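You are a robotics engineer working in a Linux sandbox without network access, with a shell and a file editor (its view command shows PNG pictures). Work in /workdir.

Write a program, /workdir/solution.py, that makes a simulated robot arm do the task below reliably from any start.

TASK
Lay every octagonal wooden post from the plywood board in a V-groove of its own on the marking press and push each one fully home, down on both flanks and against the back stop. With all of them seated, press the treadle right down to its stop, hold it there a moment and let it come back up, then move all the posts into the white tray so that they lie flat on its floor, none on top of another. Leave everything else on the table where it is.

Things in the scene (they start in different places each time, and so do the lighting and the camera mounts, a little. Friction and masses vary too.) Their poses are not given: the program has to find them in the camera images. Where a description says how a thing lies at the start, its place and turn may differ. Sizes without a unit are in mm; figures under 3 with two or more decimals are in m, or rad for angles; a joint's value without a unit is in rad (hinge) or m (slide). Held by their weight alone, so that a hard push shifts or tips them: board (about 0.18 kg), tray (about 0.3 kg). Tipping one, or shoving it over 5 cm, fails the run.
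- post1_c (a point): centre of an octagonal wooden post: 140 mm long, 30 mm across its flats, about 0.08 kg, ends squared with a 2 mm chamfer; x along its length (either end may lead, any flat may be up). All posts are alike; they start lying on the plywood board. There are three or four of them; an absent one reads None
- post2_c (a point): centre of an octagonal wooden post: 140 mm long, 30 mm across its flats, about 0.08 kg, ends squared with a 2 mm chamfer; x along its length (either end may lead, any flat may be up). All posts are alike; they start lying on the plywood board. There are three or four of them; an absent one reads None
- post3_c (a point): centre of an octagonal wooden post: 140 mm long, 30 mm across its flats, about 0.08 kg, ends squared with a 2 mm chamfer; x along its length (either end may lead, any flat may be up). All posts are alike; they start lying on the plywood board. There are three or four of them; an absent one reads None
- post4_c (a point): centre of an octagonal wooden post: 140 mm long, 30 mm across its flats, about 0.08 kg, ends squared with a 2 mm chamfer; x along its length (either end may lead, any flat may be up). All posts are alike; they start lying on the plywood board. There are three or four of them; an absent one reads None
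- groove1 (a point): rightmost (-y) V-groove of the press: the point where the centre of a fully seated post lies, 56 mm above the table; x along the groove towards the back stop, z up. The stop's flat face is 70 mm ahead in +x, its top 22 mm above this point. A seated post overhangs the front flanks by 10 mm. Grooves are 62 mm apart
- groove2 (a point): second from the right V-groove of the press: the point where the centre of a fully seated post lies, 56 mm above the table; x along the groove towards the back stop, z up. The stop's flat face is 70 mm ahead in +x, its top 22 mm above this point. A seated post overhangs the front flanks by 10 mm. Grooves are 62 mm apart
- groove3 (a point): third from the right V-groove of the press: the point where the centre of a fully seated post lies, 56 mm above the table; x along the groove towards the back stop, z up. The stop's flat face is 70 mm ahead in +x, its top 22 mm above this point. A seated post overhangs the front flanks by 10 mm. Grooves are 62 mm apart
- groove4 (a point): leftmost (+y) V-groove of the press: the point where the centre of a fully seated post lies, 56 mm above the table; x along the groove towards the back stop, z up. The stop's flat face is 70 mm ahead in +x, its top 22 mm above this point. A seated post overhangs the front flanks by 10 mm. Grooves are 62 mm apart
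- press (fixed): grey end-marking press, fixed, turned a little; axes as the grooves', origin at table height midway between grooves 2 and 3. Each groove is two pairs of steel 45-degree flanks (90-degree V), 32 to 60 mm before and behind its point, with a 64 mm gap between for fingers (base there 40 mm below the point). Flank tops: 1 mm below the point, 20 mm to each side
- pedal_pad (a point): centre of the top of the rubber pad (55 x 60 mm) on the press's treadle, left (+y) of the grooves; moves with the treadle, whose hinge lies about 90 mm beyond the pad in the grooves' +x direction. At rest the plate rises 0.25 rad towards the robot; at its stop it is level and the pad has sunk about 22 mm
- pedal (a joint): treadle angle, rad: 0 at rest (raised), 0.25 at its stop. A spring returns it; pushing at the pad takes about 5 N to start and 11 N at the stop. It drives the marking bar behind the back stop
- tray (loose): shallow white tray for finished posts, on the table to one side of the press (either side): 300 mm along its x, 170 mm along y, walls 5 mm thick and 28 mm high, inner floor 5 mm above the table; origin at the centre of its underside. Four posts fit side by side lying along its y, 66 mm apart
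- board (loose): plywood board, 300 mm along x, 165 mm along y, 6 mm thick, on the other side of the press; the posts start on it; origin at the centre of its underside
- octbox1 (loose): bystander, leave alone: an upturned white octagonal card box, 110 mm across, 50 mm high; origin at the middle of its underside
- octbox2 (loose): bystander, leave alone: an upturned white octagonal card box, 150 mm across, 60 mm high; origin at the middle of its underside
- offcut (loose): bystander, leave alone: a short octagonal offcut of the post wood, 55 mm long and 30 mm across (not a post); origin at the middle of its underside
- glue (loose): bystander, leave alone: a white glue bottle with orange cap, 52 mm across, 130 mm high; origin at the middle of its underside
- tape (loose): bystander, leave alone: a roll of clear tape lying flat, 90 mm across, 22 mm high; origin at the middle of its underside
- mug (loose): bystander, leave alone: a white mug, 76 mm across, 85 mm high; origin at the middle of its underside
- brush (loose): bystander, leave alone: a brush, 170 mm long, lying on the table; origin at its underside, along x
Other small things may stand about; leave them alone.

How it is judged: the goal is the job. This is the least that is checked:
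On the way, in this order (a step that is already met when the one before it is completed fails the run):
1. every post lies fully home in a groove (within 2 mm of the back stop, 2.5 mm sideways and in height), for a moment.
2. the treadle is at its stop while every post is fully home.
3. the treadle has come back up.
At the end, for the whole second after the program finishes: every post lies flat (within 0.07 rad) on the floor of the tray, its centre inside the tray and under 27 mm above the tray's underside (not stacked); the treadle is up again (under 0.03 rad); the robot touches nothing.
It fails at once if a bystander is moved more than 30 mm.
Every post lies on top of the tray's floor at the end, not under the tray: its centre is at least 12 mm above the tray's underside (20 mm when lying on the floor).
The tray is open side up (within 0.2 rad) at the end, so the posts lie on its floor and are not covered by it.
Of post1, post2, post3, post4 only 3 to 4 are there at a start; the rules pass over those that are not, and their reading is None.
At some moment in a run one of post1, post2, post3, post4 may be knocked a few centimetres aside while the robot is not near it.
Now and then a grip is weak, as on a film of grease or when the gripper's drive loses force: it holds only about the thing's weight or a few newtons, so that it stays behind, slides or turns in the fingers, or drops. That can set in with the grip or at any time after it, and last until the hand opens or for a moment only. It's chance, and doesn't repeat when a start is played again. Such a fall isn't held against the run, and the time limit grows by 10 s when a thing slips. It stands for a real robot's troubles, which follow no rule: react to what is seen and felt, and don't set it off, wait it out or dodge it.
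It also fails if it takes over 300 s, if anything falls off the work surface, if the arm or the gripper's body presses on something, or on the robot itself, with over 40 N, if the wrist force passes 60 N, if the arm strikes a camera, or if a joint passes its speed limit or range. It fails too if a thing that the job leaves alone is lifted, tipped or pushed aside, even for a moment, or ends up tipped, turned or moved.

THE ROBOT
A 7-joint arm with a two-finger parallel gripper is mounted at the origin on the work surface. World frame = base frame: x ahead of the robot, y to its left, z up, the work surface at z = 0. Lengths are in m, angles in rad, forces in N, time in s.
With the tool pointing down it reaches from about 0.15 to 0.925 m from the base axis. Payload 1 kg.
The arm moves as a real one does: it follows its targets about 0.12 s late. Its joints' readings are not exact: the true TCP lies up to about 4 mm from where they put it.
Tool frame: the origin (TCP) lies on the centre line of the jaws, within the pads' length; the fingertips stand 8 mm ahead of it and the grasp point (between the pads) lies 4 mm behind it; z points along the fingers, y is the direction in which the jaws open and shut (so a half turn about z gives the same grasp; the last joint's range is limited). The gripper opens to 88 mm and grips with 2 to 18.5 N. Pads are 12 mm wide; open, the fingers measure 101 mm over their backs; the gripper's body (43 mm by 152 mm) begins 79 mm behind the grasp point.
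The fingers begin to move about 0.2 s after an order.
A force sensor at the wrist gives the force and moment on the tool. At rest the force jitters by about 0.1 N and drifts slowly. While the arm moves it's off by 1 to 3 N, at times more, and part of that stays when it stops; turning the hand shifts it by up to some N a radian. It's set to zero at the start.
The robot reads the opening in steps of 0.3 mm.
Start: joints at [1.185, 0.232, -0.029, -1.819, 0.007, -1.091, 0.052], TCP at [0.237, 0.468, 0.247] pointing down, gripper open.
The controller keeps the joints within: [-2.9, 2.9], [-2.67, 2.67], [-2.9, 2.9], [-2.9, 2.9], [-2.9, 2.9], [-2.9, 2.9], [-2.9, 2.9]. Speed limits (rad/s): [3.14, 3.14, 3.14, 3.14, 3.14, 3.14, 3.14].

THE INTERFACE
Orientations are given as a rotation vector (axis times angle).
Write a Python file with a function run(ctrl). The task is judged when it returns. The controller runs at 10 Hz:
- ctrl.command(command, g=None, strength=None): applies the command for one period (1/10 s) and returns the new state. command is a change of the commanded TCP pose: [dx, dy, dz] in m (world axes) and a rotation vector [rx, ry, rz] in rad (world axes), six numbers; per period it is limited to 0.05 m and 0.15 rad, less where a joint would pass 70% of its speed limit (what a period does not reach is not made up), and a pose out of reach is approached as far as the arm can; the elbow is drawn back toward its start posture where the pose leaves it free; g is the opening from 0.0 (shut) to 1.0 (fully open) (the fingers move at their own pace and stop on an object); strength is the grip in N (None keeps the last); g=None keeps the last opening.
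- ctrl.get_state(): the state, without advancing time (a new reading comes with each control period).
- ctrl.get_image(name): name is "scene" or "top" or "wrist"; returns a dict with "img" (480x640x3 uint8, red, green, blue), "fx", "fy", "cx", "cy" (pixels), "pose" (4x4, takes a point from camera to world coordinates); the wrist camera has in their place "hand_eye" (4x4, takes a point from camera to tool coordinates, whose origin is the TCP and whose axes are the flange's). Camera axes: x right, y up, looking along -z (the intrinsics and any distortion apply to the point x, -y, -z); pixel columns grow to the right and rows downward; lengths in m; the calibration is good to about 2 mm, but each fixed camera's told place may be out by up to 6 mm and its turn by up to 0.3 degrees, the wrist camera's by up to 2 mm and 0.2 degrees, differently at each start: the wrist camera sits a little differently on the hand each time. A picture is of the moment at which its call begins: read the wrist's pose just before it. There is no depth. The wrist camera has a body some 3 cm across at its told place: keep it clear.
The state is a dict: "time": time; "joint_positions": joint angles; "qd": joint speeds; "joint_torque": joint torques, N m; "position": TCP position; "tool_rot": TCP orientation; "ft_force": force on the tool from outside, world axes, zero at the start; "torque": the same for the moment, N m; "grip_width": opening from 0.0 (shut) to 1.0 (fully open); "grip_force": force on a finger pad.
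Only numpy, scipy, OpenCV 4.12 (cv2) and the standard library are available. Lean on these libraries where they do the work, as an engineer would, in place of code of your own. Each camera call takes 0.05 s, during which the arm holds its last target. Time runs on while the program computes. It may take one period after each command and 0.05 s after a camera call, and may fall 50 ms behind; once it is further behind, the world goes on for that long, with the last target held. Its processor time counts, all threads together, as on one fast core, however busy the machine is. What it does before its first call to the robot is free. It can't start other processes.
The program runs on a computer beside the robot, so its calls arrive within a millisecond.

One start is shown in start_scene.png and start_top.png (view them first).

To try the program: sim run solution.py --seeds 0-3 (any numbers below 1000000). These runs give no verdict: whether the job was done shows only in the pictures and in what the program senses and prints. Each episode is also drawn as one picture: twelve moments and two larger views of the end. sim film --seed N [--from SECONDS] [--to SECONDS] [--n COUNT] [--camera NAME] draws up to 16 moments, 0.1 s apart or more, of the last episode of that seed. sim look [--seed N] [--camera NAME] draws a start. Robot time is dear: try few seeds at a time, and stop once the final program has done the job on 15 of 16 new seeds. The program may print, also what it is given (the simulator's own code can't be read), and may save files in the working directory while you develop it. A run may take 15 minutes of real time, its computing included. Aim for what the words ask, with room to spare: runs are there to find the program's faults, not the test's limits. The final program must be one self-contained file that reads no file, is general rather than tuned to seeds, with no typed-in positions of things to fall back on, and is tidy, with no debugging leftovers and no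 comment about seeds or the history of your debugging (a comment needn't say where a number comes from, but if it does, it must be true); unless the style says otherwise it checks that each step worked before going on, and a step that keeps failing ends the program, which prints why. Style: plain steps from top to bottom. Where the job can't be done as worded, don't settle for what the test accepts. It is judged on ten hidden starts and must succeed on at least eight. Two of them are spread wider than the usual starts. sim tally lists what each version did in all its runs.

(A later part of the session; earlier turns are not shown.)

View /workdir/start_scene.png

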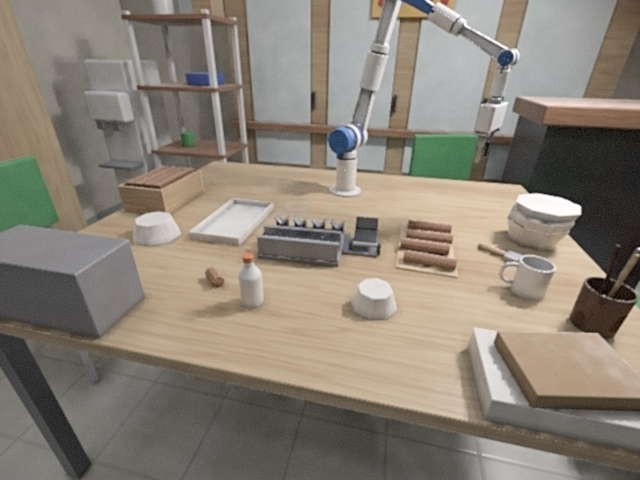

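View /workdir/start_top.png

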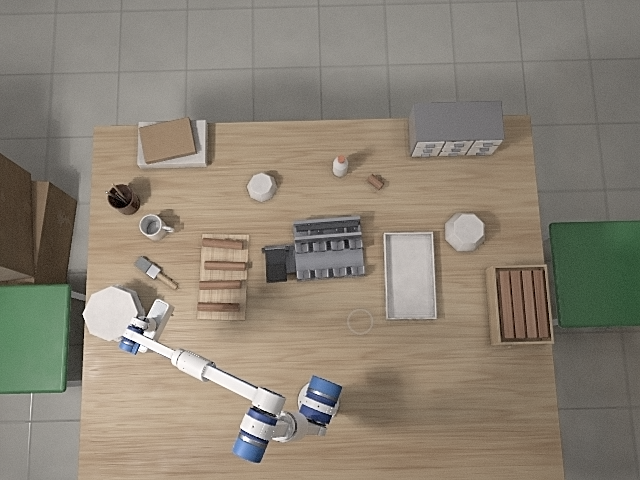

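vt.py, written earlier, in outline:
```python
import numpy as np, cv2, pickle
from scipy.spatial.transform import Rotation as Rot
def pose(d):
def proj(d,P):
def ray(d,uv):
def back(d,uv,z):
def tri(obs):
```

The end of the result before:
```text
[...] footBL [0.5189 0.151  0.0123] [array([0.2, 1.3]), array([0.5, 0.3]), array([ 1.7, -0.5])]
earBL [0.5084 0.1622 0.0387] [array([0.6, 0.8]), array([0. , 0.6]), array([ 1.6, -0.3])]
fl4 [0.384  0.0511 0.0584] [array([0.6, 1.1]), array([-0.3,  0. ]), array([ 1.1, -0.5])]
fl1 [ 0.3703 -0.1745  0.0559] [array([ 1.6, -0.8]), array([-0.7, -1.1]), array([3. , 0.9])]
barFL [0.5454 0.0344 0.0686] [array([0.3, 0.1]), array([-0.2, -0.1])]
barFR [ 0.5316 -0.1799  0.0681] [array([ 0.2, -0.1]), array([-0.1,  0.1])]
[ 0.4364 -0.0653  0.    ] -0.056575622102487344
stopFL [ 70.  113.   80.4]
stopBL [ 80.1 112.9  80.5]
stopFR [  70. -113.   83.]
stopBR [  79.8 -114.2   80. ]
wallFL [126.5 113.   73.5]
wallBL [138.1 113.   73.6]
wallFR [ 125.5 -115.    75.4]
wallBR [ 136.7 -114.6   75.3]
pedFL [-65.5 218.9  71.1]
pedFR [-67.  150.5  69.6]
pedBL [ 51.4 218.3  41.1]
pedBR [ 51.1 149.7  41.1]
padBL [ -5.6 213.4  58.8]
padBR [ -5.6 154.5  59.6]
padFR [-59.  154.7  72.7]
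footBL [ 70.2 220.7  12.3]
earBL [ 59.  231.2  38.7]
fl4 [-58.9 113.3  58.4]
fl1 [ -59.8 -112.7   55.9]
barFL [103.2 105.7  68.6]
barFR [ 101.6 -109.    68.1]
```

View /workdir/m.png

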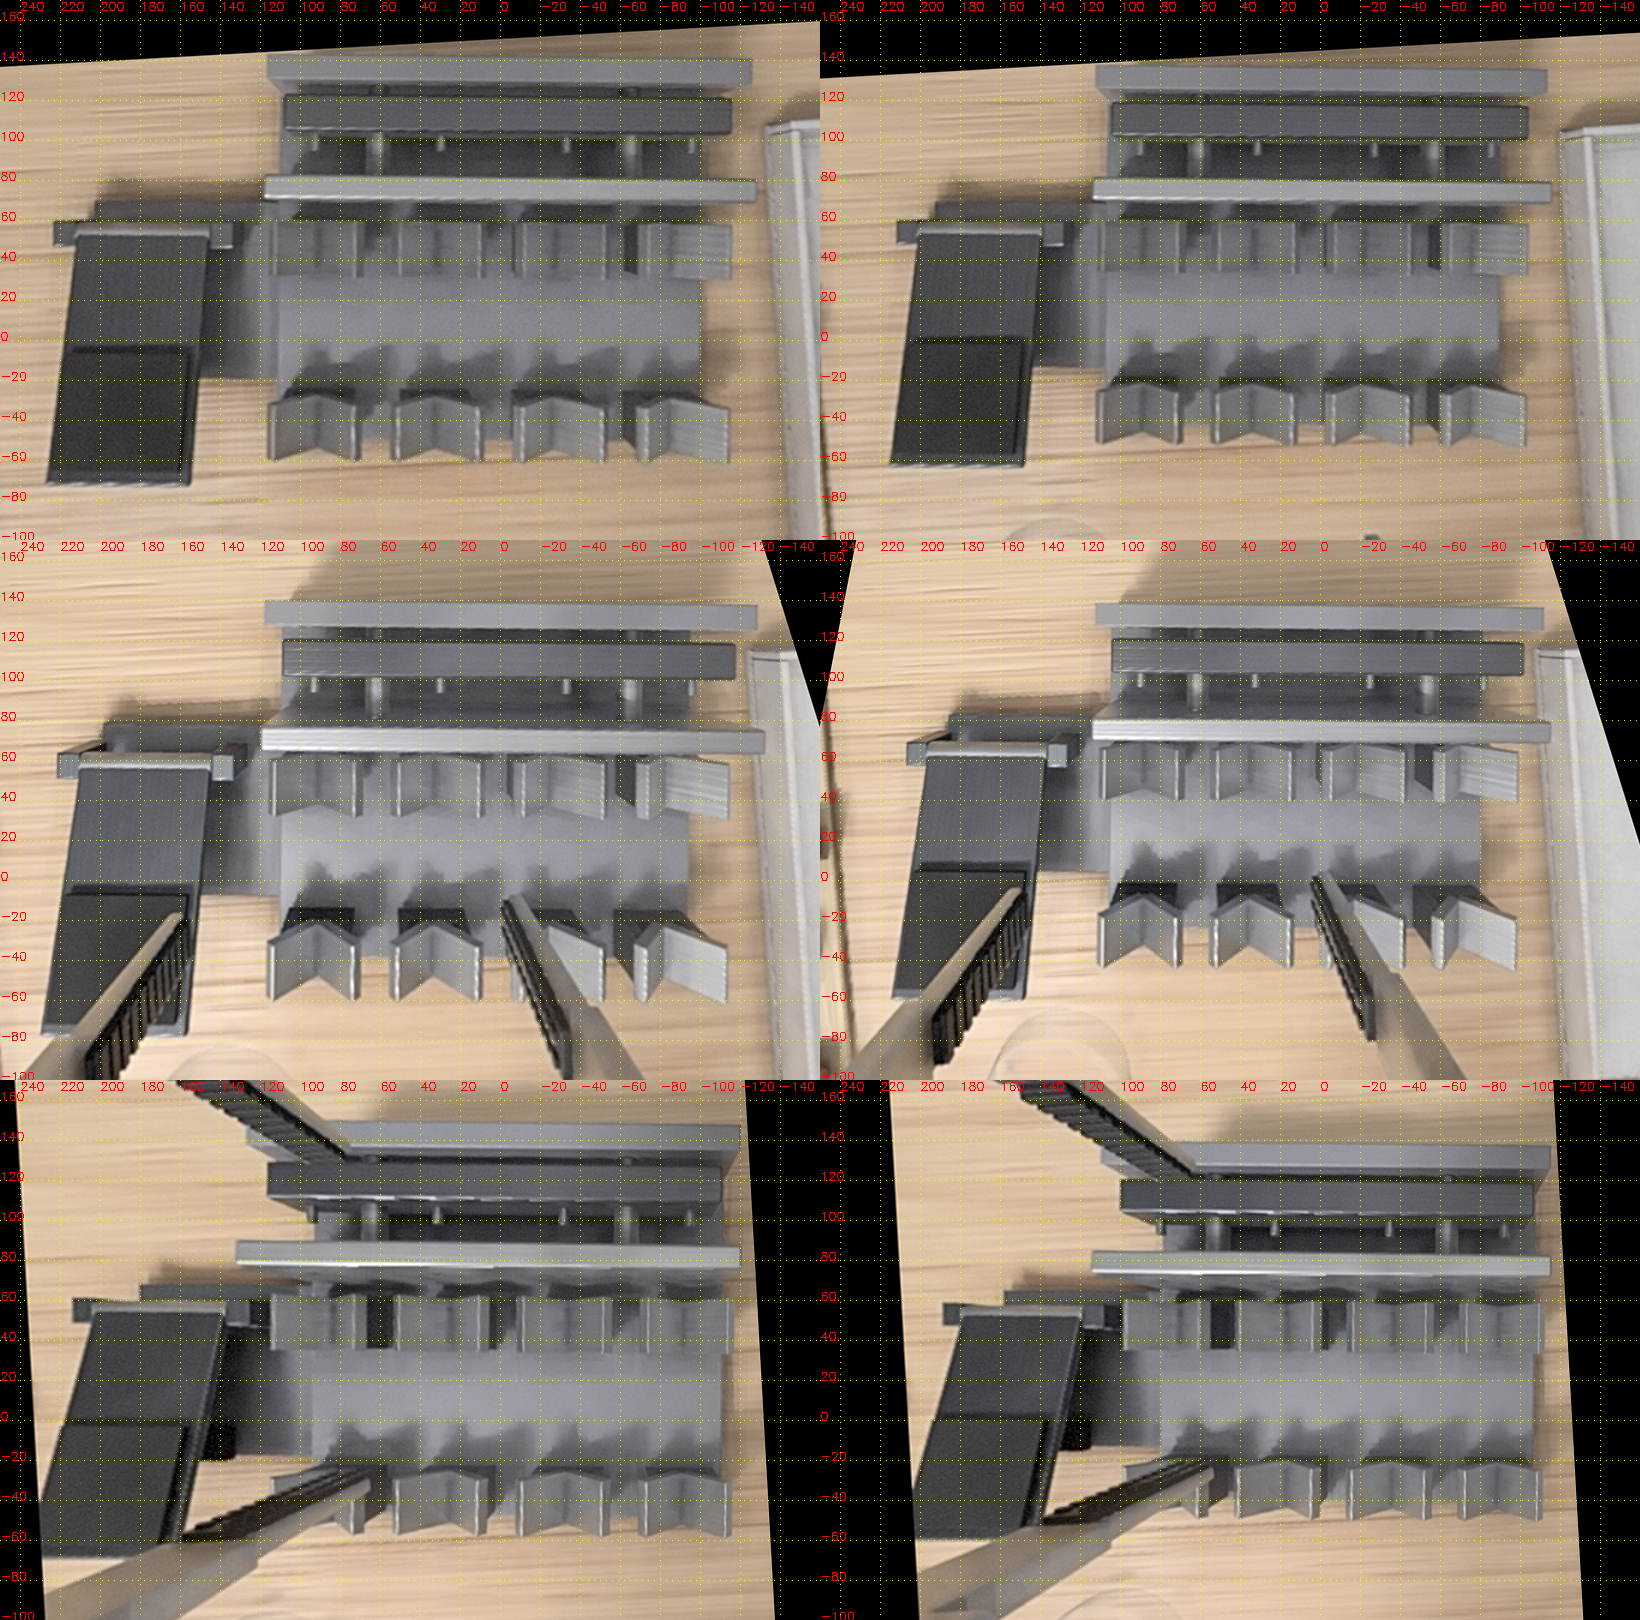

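```bash
cd /workdir; cat > t.py <<'E'
from vt import *
def feat(im):
    L=np.log(cv2.GaussianBlur(im.astype(np.float32),(0,0),0.7)+8)
    rg=L[...,0]-L[...,1]; gb=L[...,1]-L[...,2]
    return rg,gb,L.mean(-1)
ims=[cv2.imread(f'pics/look_{i}.png')[130:370,90:560,::-1] for i in [1,4,5,6,8,10]]
rows=[]
for im in ims:
    rg,gb,l=feat(im); a,b=np.median(rg),np.median(gb); print(a,b,np.median(l))
    rows.append(np.hstack([im[...,::-1]]+[cv2.applyColorMap(np.clip(x*255,0,255).astype(np.uint8),cv2.COLORMAP_TURBO) for x in ((rg-a+.1)/.4,((rg-a)-.6*(gb-b)+.1)/.4,(rg+gb-a-b+.6)/.8)]))
cv2.imwrite('m.png',np.vstack(rows))
rows=[]
for k,i in [(0,0),(0,2),(0,3),(1,7),(1,4)]:
    im=[d for d in pickle.load(open(f'd/ex1_{k}.pkl','rb')) if d['name']=='wrist'][i]['img'][:330]
    rg,gb,l=feat(im); a,b=np.median(rg),np.median(gb); print(a,b,np.median(l))
    rows.append(np.hstack([im[...,::-1]]+[cv2.applyColorMap(np.clip(x*255,0,255).astype(np.uint8),cv2.COLORMAP_TURBO) for x in ((rg-.15+.1)/.4,((rg-.15)-.6*(gb-.22)+.1)/.4)]))
cv2.imwrite('m1.png',np.vstack(rows))
E
python3 t.py
```

View /workdir/m.png

View /workdir/m1.png

```text
0.13202214 0.18310356 5.0594544
0.13271785 0.16869235 5.054167
0.14980316 0.17043352 5.028474
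0.11716175 0.16580725 4.9561124
0.15185523 0.16779494 5.032897
0.16611528 0.1692481 5.0425997
0.13655233 0.16737008 4.936399
0.13138437 0.16500473 5.059565
0.056010723 0.04207182 5.005237
0.14396334 0.17669535 4.8893027
0.13217854 0.16794062 4.8324594
```

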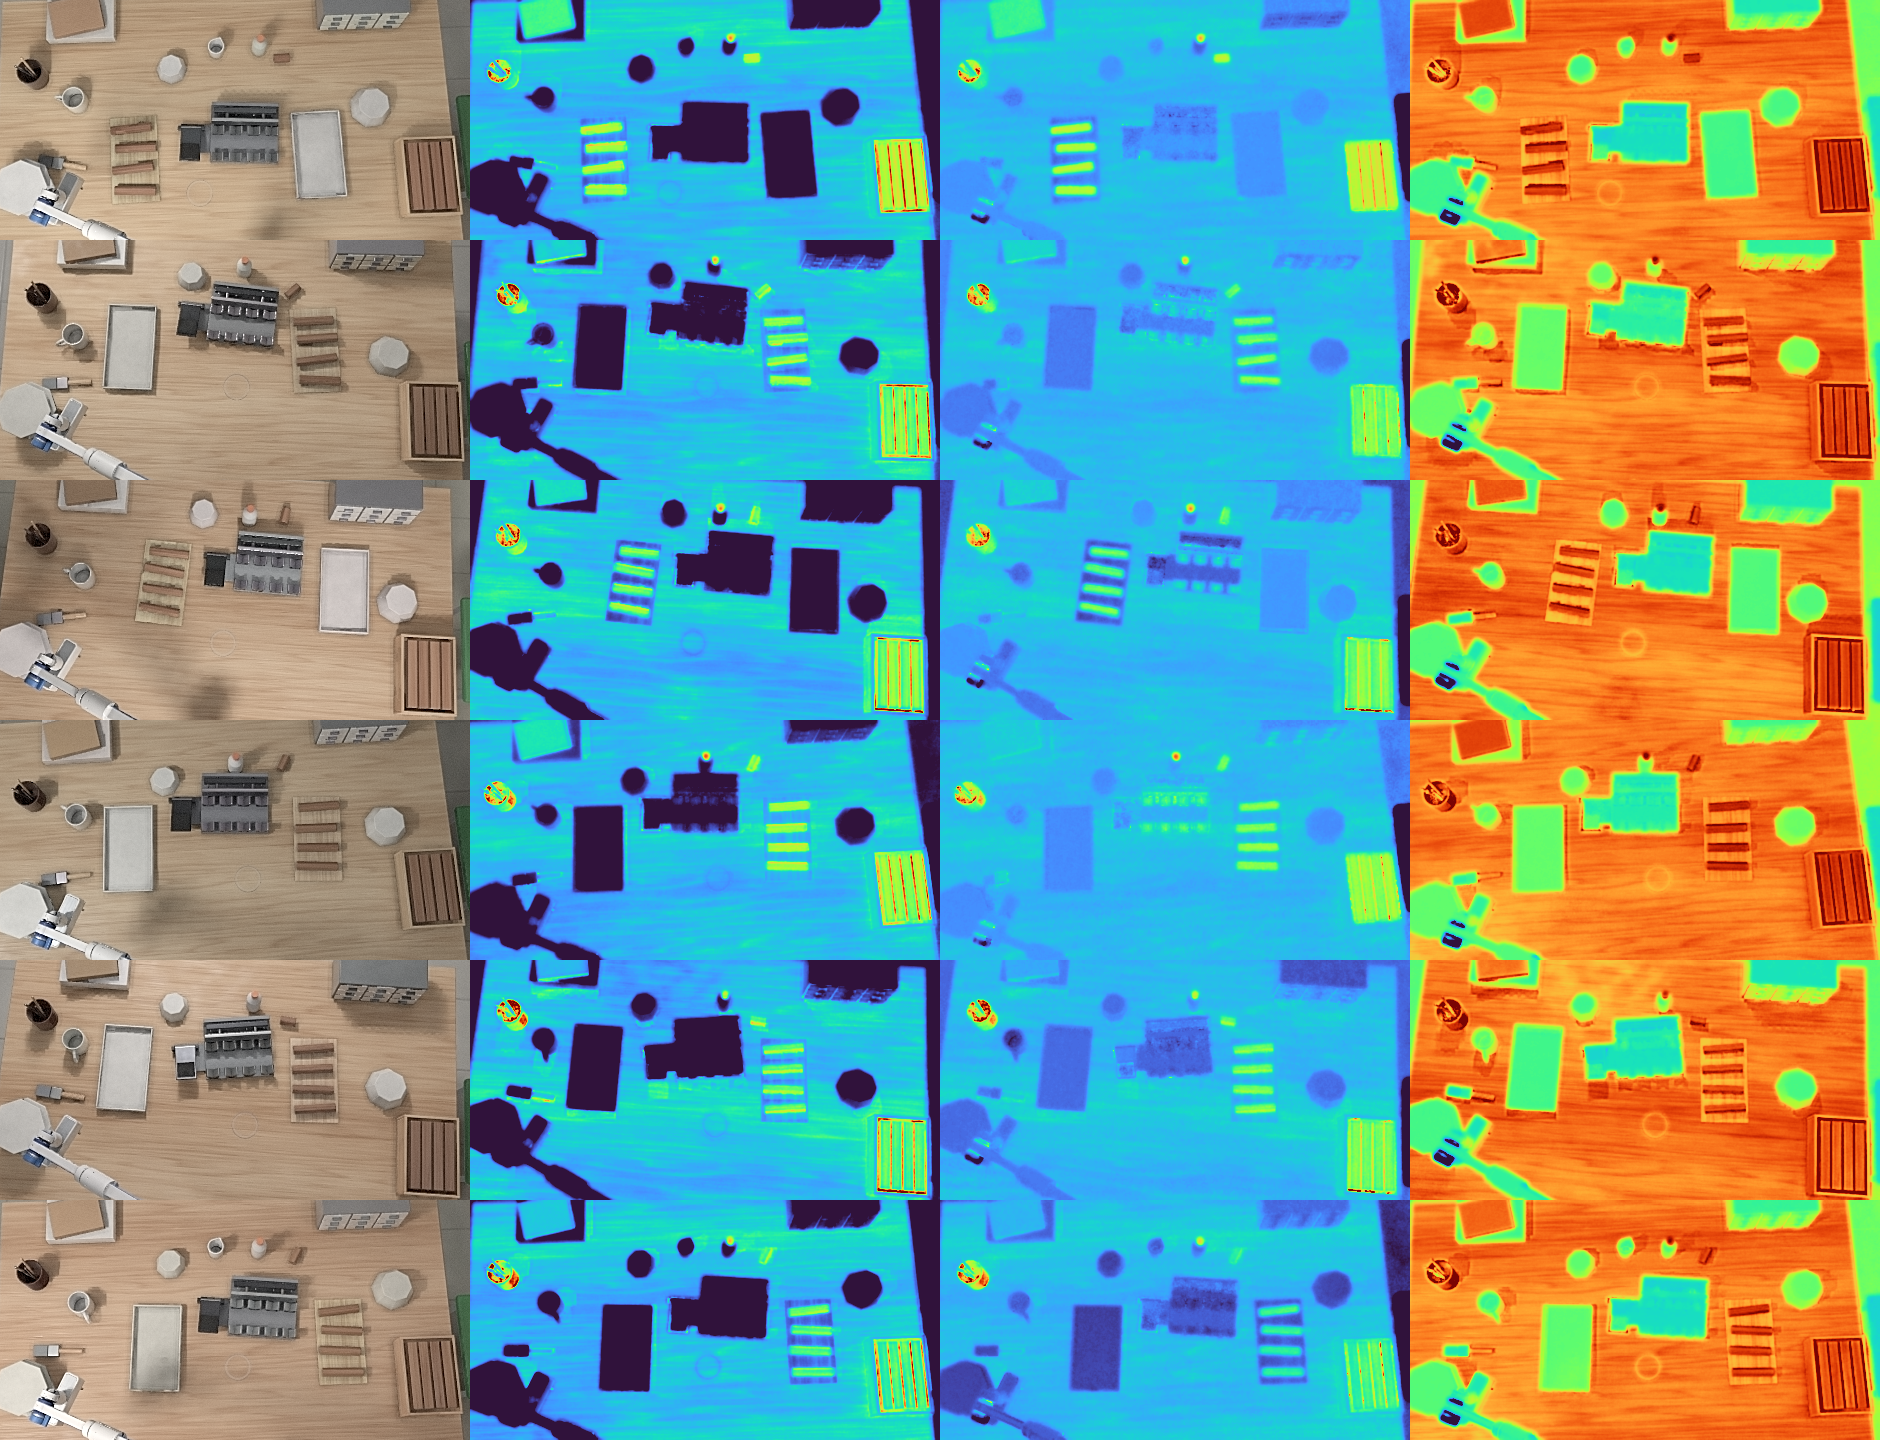

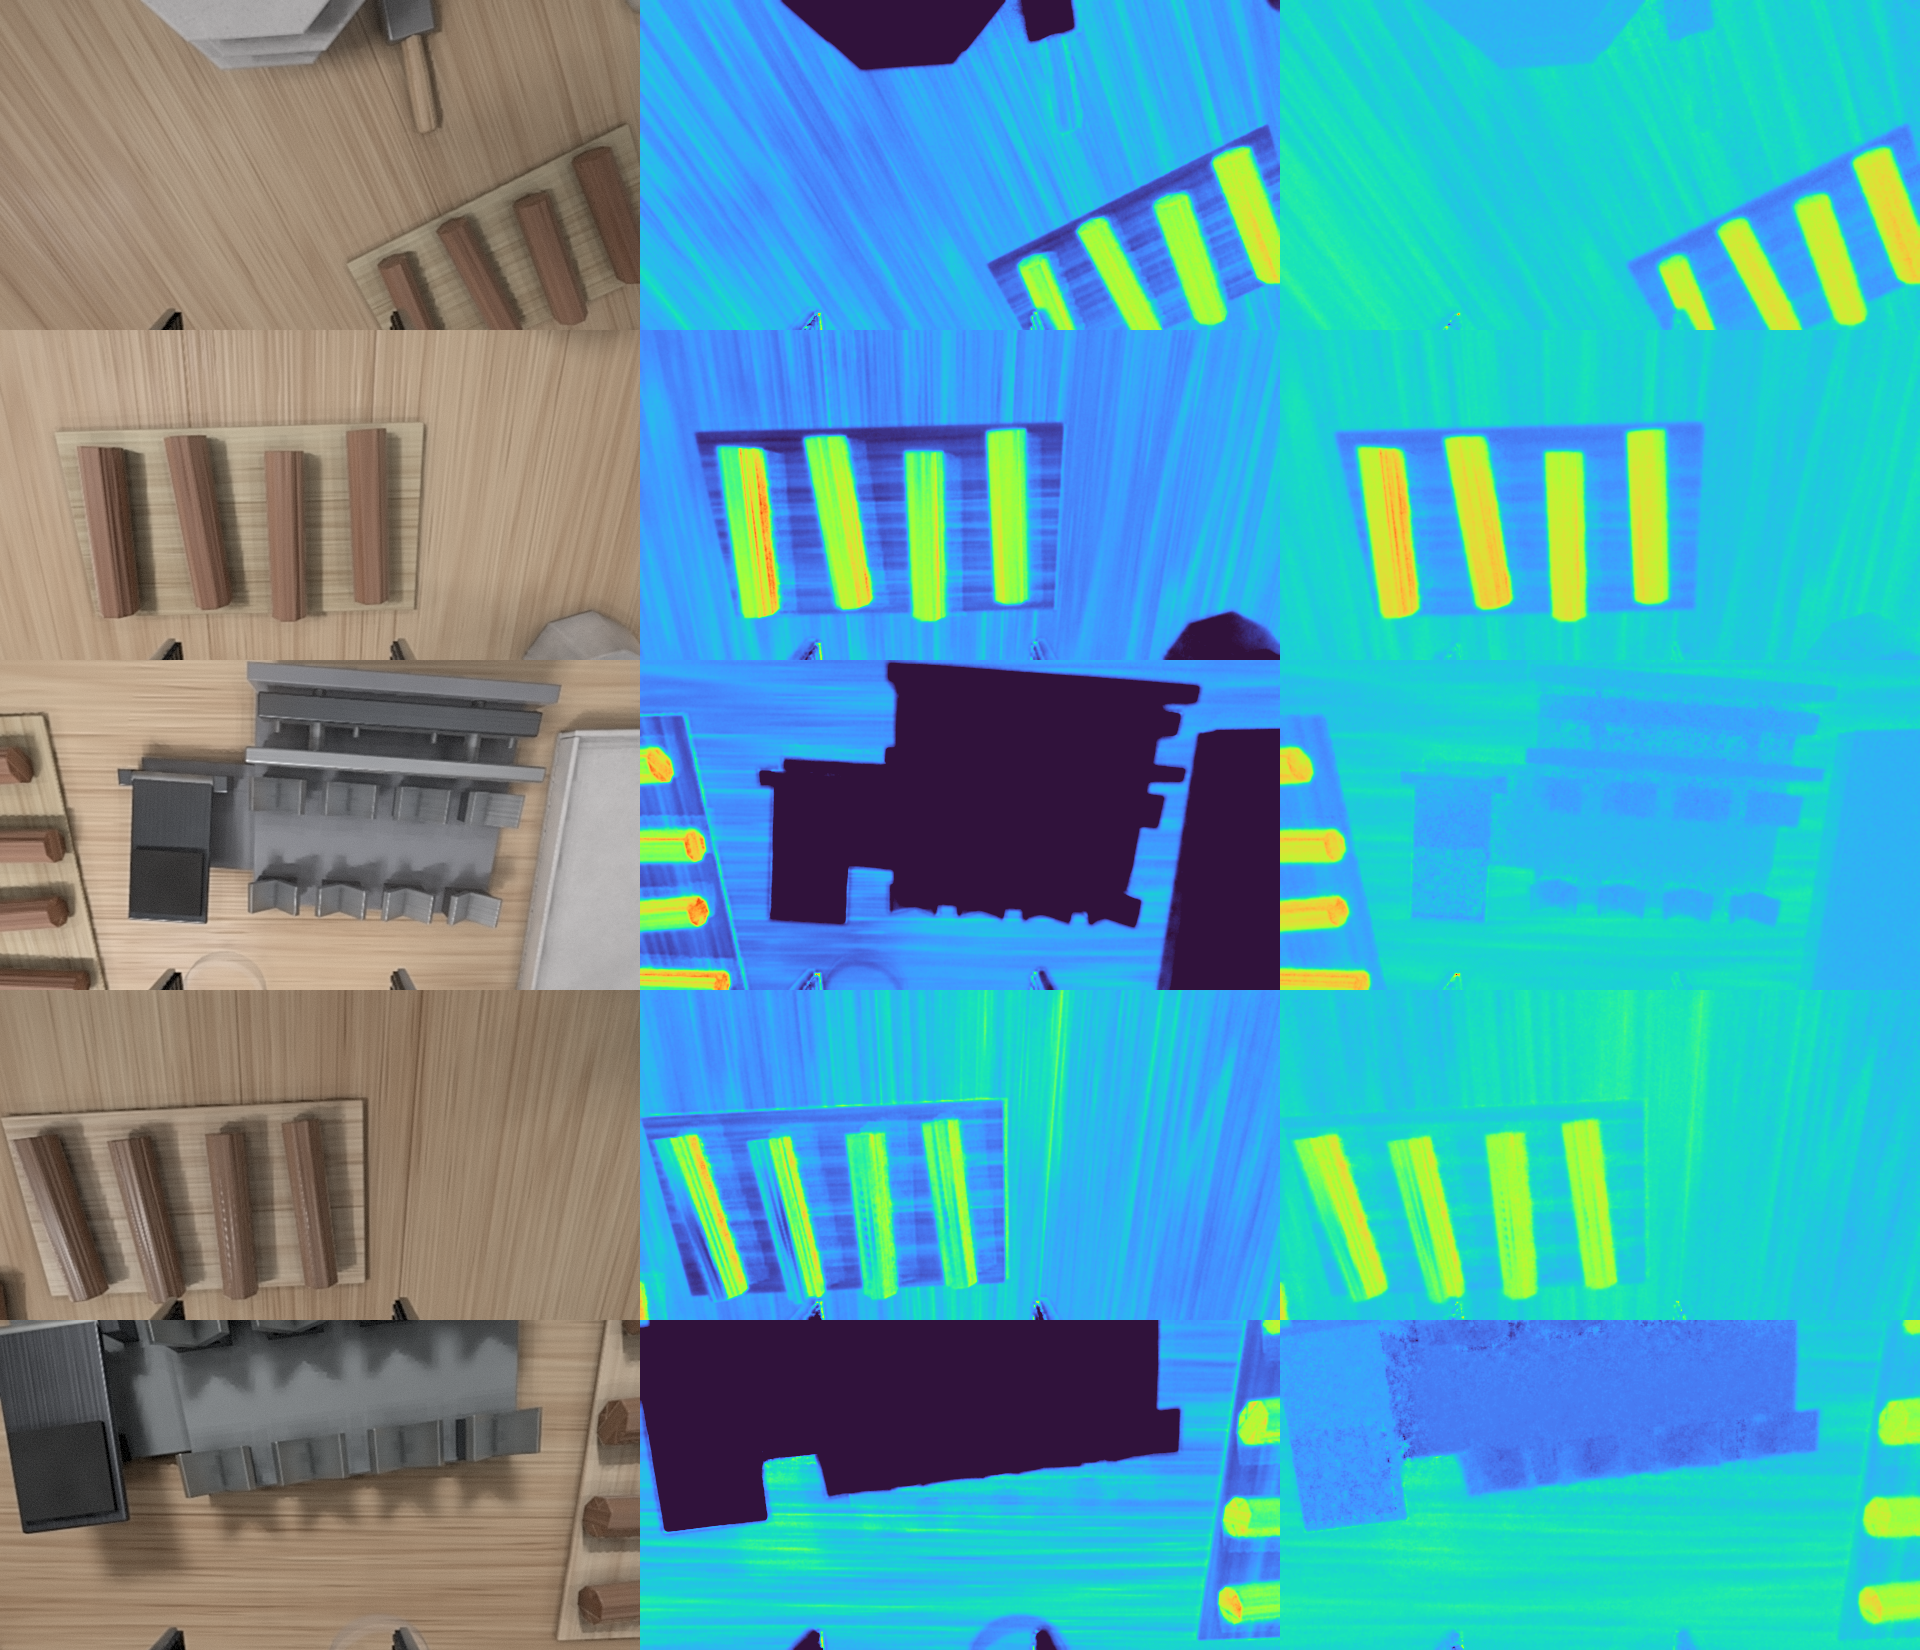

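```bash
cd /workdir; cat > p1.py <<'E'
"""Lay the posts in the marking press, work the treadle, and put the posts in the tray.

The top camera finds things roughly; the wrist camera then measures them by fitting their
outlines in two pictures. Every contact is made by feel. Lengths are in m, angles in rad.
A pose is the array (x, y, z, yaw, pitch).
"""
import itertools

import cv2
import numpy as np
from scipy.ndimage import map_coordinates, maximum_filter
from scipy.optimize import least_squares
from scipy.spatial import ConvexHull
from scipy.spatial.transform import Rotation

cv2.setNumThreads(1)


class Failure(Exception):
    """The job cannot go on."""


class Setback(Exception):
    """A step did not work; it is worth looking again and retrying."""


# ---------------------------------------------------------------- geometry

def pose(x=0.0, y=0.0, z=0.0, yaw=0.0, pitch=0.0):
    return np.array([x, y, z, yaw, pitch], float)


def axes(p):
    """Rotation matrix of a pose: yaw about z, then pitch about the new y."""
    cy, sy, cp, sp = np.cos(p[3]), np.sin(p[3]), np.cos(p[4]), np.sin(p[4])
    return np.array([[cy * cp, -sy, cy * sp], [sy * cp, cy, sy * sp], [-sp, 0.0, cp]])


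def to_world(p, points):
    return np.asarray(points) @ axes(p).T + p[:3]


def to_local(p, points):
    return (np.asarray(points) - p[:3]) @ axes(p)


def offset(p, x=0.0, y=0.0, z=0.0):
    """The pose p shifted along its own axes."""
    return np.r_[to_world(p, [x, y, z]), p[3:]]


def at_height(p, z):
    return pose(p[0], p[1], z, p[3], p[4])


def facing(post, yaw):
    """The same post, described with the end leading that points most nearly towards yaw."""
    half_turns = round((yaw - post[3]) / np.pi)
    return pose(*post[:3], post[3] + half_turns * np.pi, post[4] * (-1) ** half_turns)


def relative(base, post):
    """A post's pose in the frame of a level base pose."""
    post = facing(post, base[3])
    return pose(*to_local(base, post[:3]), post[3] - base[3], post[4])


def box(x, y, z):
    """Corners of a box, given its three ranges in mm."""
    return np.array(list(itertools.product(x, y, z))) / 1000


def prism(x, section):
    """Corners of a prism along x, given its range and its (y, z) section in mm."""
    return np.array([(end, y, z) for end in x for y, z in section]) / 1000


def octagon(across):
    angles = np.pi / 8 + np.arange(8) * np.pi / 4
    return across / 2 / np.cos(np.pi / 8) * np.c_[np.cos(angles), np.sin(angles)]


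# Shapes are lists of convex parts.
POST_LENGTH, POST_WIDTH = 0.140, 0.030
POST = [np.vstack([prism((-68, 68), octagon(30)), prism((-70, 70), octagon(26))])]

GROOVE_Y = (-0.093, -0.031, 0.031, 0.093)
GROOVE_Z = 0.056
FLANK = ((0, 35), (20, 55), (23.5, 51.5), (0, 28))
PRESS = [
    box((-66, 142), (-119, 119), (0, 16)),       # base
    box((70, 80), (-114, 114), (16, 78)),        # back stop
    box((102, 120), (-107, 107), (45, 67)),      # marking bar
    box((126, 138), (-114, 114), (16, 73)),      # rear wall
    box((-30, 70), (119, 221), (0, 10)),         # treadle foot
    box((49, 61), (137, 231), (10, 38)),         # treadle hinge
    np.vstack([box([-66], (150, 218), (63, 68)), box([55], (150, 218), (32, 37))]),  # treadle
] + [prism(x, [(1000 * groove + side * y, z) for y, z in FLANK])
     for x in ((-60, -32), (32, 60)) for groove in GROOVE_Y for side in (-1, 1)]
PAD = np.array([-0.032, 0.184, 0.065])           # top of the treadle's pad at rest
PAD_STROKE = np.array([-0.005, 0.0, -0.022])     # its travel to the stop

TRAY = [box(x, (-85, 85), (0, 28)) for x in ((-150, -145), (145, 150))] \
    + [box((-150, 150), y, (0, 28)) for y in ((-85, -80), (80, 85))] \
    + [box((-150, 150), (-85, 85), (0, 5))]
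SLOT_X = (-0.099, -0.033, 0.033, 0.099)
SLOT_Z = 0.020                                   # centre of a post on the tray's floor


# ---------------------------------------------------------------- vision

CELL = 0.003            # cell size of plan views
FINGER_ROW = 300        # the fingers show below this row of the wrist picture


class View:
    """One picture with its calibration, and how grey and how post-coloured each pixel is."""

    def __init__(self, shot, camera, last_row=None):
        self.camera = camera
        self.focal = np.array([shot["fx"], -shot["fy"]])
        self.centre = np.array([shot["cx"], shot["cy"]])
        image = cv2.GaussianBlur(shot["img"][:last_row].astype(np.float32), (0, 0), 0.7)
        r, g, b = cv2.split(np.log(image + 8))
        self.grey = np.clip((0.26 - (r - b)) / 0.20, 0, 1)
        red = (r - g) - 0.8 * (g - b)            # alike for the table and for grey things
        self.red = np.clip((red - np.median(red[::4, ::4]) - 0.015) / 0.075, 0, 1)

    def project(self, points):
        q = (points - self.camera[:3, 3]) @ self.camera[:3, :3]
        return self.centre + self.focal * q[..., :2] / -q[..., 2:]

    def plan(self, colour, centre, reach):
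        """A colour map resampled on the level plane through centre, and its cells' points."""
        x, y = (np.arange(-r, r, CELL) for r in reach)
        points = centre[:3] + np.dstack([*np.meshgrid(x, y, indexing="ij"), np.zeros((len(x), len(y)))])
        pixels = self.project(points).astype(np.float32)
        return cv2.remap(getattr(self, colour), pixels, None, cv2.INTER_LINEAR), points


def stamp(shape, yaw):
    """Matched filter for a shape seen from above: its mean inside less half its mean just outside."""
    half = int(max(np.hypot(*part[:, :2].T).max() for part in shape) / CELL) + 4
    inside = np.zeros((2 * half + 1,) * 2, np.uint8)
    for part in shape:
        cells = to_world(pose(yaw=yaw), part)[:, 1::-1] / CELL + half
        cv2.fillConvexPoly(inside, cv2.convexHull(np.int32(cells * 16)), 1, shift=4)
    rim = cv2.dilate(inside, cv2.getStructuringElement(cv2.MORPH_ELLIPSE, (7, 7))) - inside
    return np.float32(inside / inside.sum() - 0.5 * rim / rim.sum())


def search(view, colour, shape, centre, reach, yaws, least):
    """Rough poses at which a shape matches with a score over least, the best first."""
    plan, points = view.plan(colour, centre, reach)
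    scores = np.array([cv2.filter2D(plan, -1, stamp(shape, yaw), borderType=cv2.BORDER_CONSTANT)
                       for yaw in yaws])
    best, turn = scores.max(0), scores.argmax(0)
    peaks = np.argwhere((best > least) & (best == maximum_filter(best, 5)))
    return [pose(*points[i, j], yaws[turn[i, j]]) for i, j in sorted(peaks, key=lambda c: -best[tuple(c)])]


def axis_distance(a, b):
    """Level distances from points along post a's axis to post b's axis."""
    along = np.linspace(-0.5, 0.5, 15)[:, None] * [POST_LENGTH, 0, 0]
    x, y, _ = to_local(pose(*b[:4]), to_world(a, along)).T
    return np.hypot(np.maximum(np.abs(x) - POST_LENGTH / 2, 0), y)


def same_post(a, b):
    return np.mean(axis_distance(a, b) < 0.02) > 0.55


def search_posts(view, centre, reach):
    posts = []
    for post in search(view, "red", POST, centre, reach, np.arange(0, np.pi, np.pi / 30), 0.45):
        if not any(same_post(post, other) for other in posts):
            posts.append(post)
    return posts


def outline(view, shape, p):
    """Points of a shape that lie on its outline in a view, and the outward normals there."""
    filled = np.zeros(view.red.shape, np.uint8)
    points, normals = [], []
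    for part in shape:
        pixels = view.project(to_world(p, part))
        hull = cv2.convexHull(np.float32(pixels), returnPoints=False).ravel()
        cv2.fillConvexPoly(filled, np.int32(pixels[hull] * 16), 1, shift=4)
        for a, b in zip(hull, np.roll(hull, -1)):
            edge = pixels[b] - pixels[a]
            length = np.hypot(*edge)
            n = int(length / 4)
            for t in (np.arange(n) + 0.5) / max(n, 1):
                points.append(part[a] + t * (part[b] - part[a]))
                normals.append([edge[1] / length, -edge[0] / length])
    points, normals = np.reshape(points, (-1, 3)), np.reshape(normals, (-1, 2))
    beyond = view.project(to_world(p, points)) + 3 * normals
    free = map_coordinates(filled, beyond.T[::-1], order=0, cval=1) == 0
    return points[free], normals[free]


def find_edges(view, colour, pixels, normals, span):
    """Where the colour ends along each normal, within span pixels, and whether it does."""
    steps = np.arange(-span - 1.5, span + 1.6, 0.5)
    lines = pixels[:, None] + steps[:, None] * normals[:, None]
    profile = map_coordinates(getattr(view, colour), lines.T[::-1], order=1, mode="nearest").T
    fall, steps = profile[:, :-6] - profile[:, 6:], steps[3:-3]
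    peak = steps[np.argmax(fall * (1 - 0.4 * np.abs(steps) / span), axis=1)]
    weight = np.clip(fall, 0, None) ** 2 * (np.abs(steps - peak[:, None]) <= 2) + 1e-9
    shift = (weight * steps).sum(1) / weight.sum(1)
    return pixels + shift[:, None] * normals, weight.max(1) > 0.3 ** 2


def fit(views, colour, shape, guess, slack, spans=(16, 8, 4, 3)):
    """Fit a shape's outline to the views. Returns its pose and the share of outline confirmed.

    slack says how far each number of the guess may be out. Blur makes outlines a little
    fatter or thinner; that is fitted as a sixth number.
    """
    start, slack = np.r_[guess, 0.0], np.r_[slack, 0.3]
    x = start
    for span in spans:
        matches, total = [], 0
        for view in views:
            points, normals = outline(view, shape, x[:5])
            edges, found = find_edges(view, colour, view.project(to_world(x, points)), normals, span)
            matches.append((view, points[found], normals[found], edges[found]))
            total += len(points)

        def misses(x):
            return np.concatenate([((view.project(to_world(x, points)) - edges) * normals).sum(1) + x[5]
                                   for view, points, normals, edges in matches])

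        x = least_squares(lambda x: np.r_[misses(x), (x - start) / slack], x, x_scale=slack,
                          loss="cauchy", f_scale=span / 4, max_nfev=12).x
    return x[:5], np.sum(np.abs(misses(x)) < 1.5) / max(total, 1)
E
cat > dv.py <<'E'
import pickle,time,numpy as np,cv2
import vt
from p1 import *
np.set_printoptions(precision=4,suppress=True,linewidth=150)
def V(d,row=300): return View(d,vt.pose(d),row if d['name']=='wrist' else None)
def draw(d,items,s=2):
    im=cv2.resize(d['img'][...,::-1],None,fx=s,fy=s,interpolation=cv2.INTER_CUBIC); v=V(d,None)
    for shape,p in items:
        pts,n=outline(v,shape,p)
        for u in v.project(to_world(p,pts)): cv2.circle(im,tuple(np.int32(((u+.5)*s-.5)*16)),16,(0,255,0),-1,cv2.LINE_AA,4)
    return im
E
cat > t.py <<'E'
from dv import *
ims=[]
for k,wi,bi in ((0,(3,4),(2,1)),(1,(4,5,6),(7,8))):
    o=pickle.load(open(f'd/ex1_{k}.pkl','rb')); w=[d for d in o if d['name']=='wrist']
    t=time.time(); top=V(o[0])
    pr=search(top,'grey',PRESS,pose(.55,0,.04),(.4,.45),np.arange(-.6,.6,.06),.6); print(pr,time.time()-t)
    tr=search(top,'grey',TRAY,pose(.5,0,.02),(.45,.7),np.arange(-.6,.6,.06),.6); print(tr,time.time()-t)
    po=search_posts(top,pose(.5,0,.02),(.45,.7)); print(np.array(po),time.time()-t)
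    p,q=fit([top],'grey',PRESS,at_height(pr[0],0),[.02,.02,1e-4,.1,1e-4],(4,3,2)); print('top',p,q,time.time()-t)
    ims.append(draw(o[0],[(PRESS,p)]+[(POST,x) for x in po]))
    p,q=fit([V(w[i]) for i in wi],'grey',PRESS,p,[.02,.02,.005,.1,1e-4],(24,12,6,3,3)); print('wr',p,q,time.time()-t)
    ims.append(draw(w[wi[0]],[(PRESS,p)]))
    vs=[V(w[i]) for i in bi]; it=[]
    for g in search_posts(vs[0],np.mean(po[:4],0),(.25,.2)):
        t=time.time(); p,q=fit(vs,'red',POST,g,[.02,.02,.03,.2,.3]); print(g,p,q,time.time()-t); it.append((POST,p))
    ims.append(draw(w[bi[0]],it))
cv2.imwrite('m.png',np.vstack([np.hstack([ims[i][:700,100:1150],ims[i+3][:700,100:1150]]) for i in range(3)]))
E
python3 t.py
```

View /workdir/m.png

```text
[array([ 0.432, -0.054,  0.04 , -0.06 ,  0.   ])] 0.21364688873291016
[array([ 0.389, -0.307,  0.02 ,  0.06 ,  0.   ])] 0.40584683418273926
[[ 0.281   0.323   0.02    1.5708  0.    ]
 [ 0.497   0.338   0.02    1.6755  0.    ]
 [ 0.431   0.32    0.02    1.5708  0.    ]
 [ 0.359   0.332   0.02    1.6755  0.    ]
 [ 0.254  -0.685   0.02    0.      0.    ]
 [ 0.35   -0.685   0.02    0.      0.    ]
 [ 0.254  -0.625   0.02    0.      0.    ]
 [ 0.35   -0.625   0.02    0.      0.    ]
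 [ 0.359  -0.655   0.02    2.5133  0.    ]
 [ 0.248  -0.655   0.02    2.5133  0.    ]
 [ 0.266  -0.655   0.02    0.6283  0.    ]
 [ 0.299  -0.655   0.02    2.5133  0.    ]
 [ 0.203  -0.667   0.02    1.5708  0.    ]
 [ 0.701   0.683   0.02    0.      0.    ]
 [ 0.404  -0.661   0.02    1.5708  0.    ]] 0.7266108989715576
top [ 0.4321 -0.0564 -0.     -0.0362 -0.    ] 0.831858407079646 0.7530996799468994
wr [ 0.4365 -0.0646  0.0023 -0.0659  0.    ] 0.7671410090556274 0.9579806327819824
[0.361  0.3173 0.02   1.6755 0.    ] [0.3618 0.3197 0.0199 1.6879 0.1044] 0.9664804469273743 0.04900932312011719
[0.433  0.3053 0.02   1.5708 0.    ] [0.4344 0.3096 0.0247 1.5808 0.0369] 0.9456521739130435 0.04437541961669922
[0.286  0.3113 0.02   1.5708 0.    ] [ 0.2881  0.312   0.0255  1.5195 -0.003 ] 1.0 0.027205228805541992
[0.502  0.3233 0.02   1.6755 0.    ] [0.5022 0.3246 0.0217 1.6397 0.0318] 0.9476439790575916 0.03597140312194824
[array([ 0.603, -0.033,  0.04 ,  0.18 ,  0.   ])] 0.1782093048095703
[array([ 0.545,  0.359,  0.02 , -0.   ,  0.   ]), array([ 0.686, -0.055,  0.02 ,  0.12 ,  0.   ])] 0.36494922637939453
[[ 0.584  -0.292   0.02    1.6755  0.    ]
 [ 0.512  -0.298   0.02    1.5708  0.    ]
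 [ 0.257  -0.685   0.02    0.      0.    ]
 [ 0.446  -0.307   0.02    1.6755  0.    ]
 [ 0.362  -0.685   0.02    0.      0.    ]
 [ 0.656  -0.292   0.02    1.6755  0.    ]
 [ 0.257  -0.643   0.02    0.      0.    ]
 [ 0.368  -0.643   0.02    0.      0.    ]
 [ 0.254  -0.664   0.02    2.7227  0.    ]
 [ 0.725   0.653   0.02    0.6283  0.    ]
 [ 0.299  -0.664   0.02    0.4189  0.    ]
 [ 0.329  -0.664   0.02    2.7227  0.    ]
 [ 0.722   0.683   0.02    0.      0.    ]] 0.6994318962097168
top [ 0.6029 -0.0325  0.      0.1455 -0.    ] 0.9696969696969697 0.7308025360107422
wr [ 0.5958 -0.0303  0.0072  0.145  -0.    ] 0.2030360531309298 0.9135935306549072
[ 0.5148 -0.2925  0.02    1.5708  0.    ] [ 0.511  -0.2933  0.0279  1.6006  0.002 ] 0.994413407821229 0.029632568359375
[ 0.4458 -0.2985  0.02    1.6755  0.    ] [ 0.4455 -0.303   0.0287  1.6898  0.0185] 0.994413407821229 0.0299680233001709
[ 0.6588 -0.2925  0.02    1.6755  0.    ] [ 0.6639 -0.2893  0.0137  1.7024  0.0097] 0.9651162790697675 0.02957296371459961
[ 0.5868 -0.2925  0.02    1.6755  0.    ] [ 0.5829 -0.2891  0.026   1.6686  0.013 ] 1.0 0.02350449562072754
```

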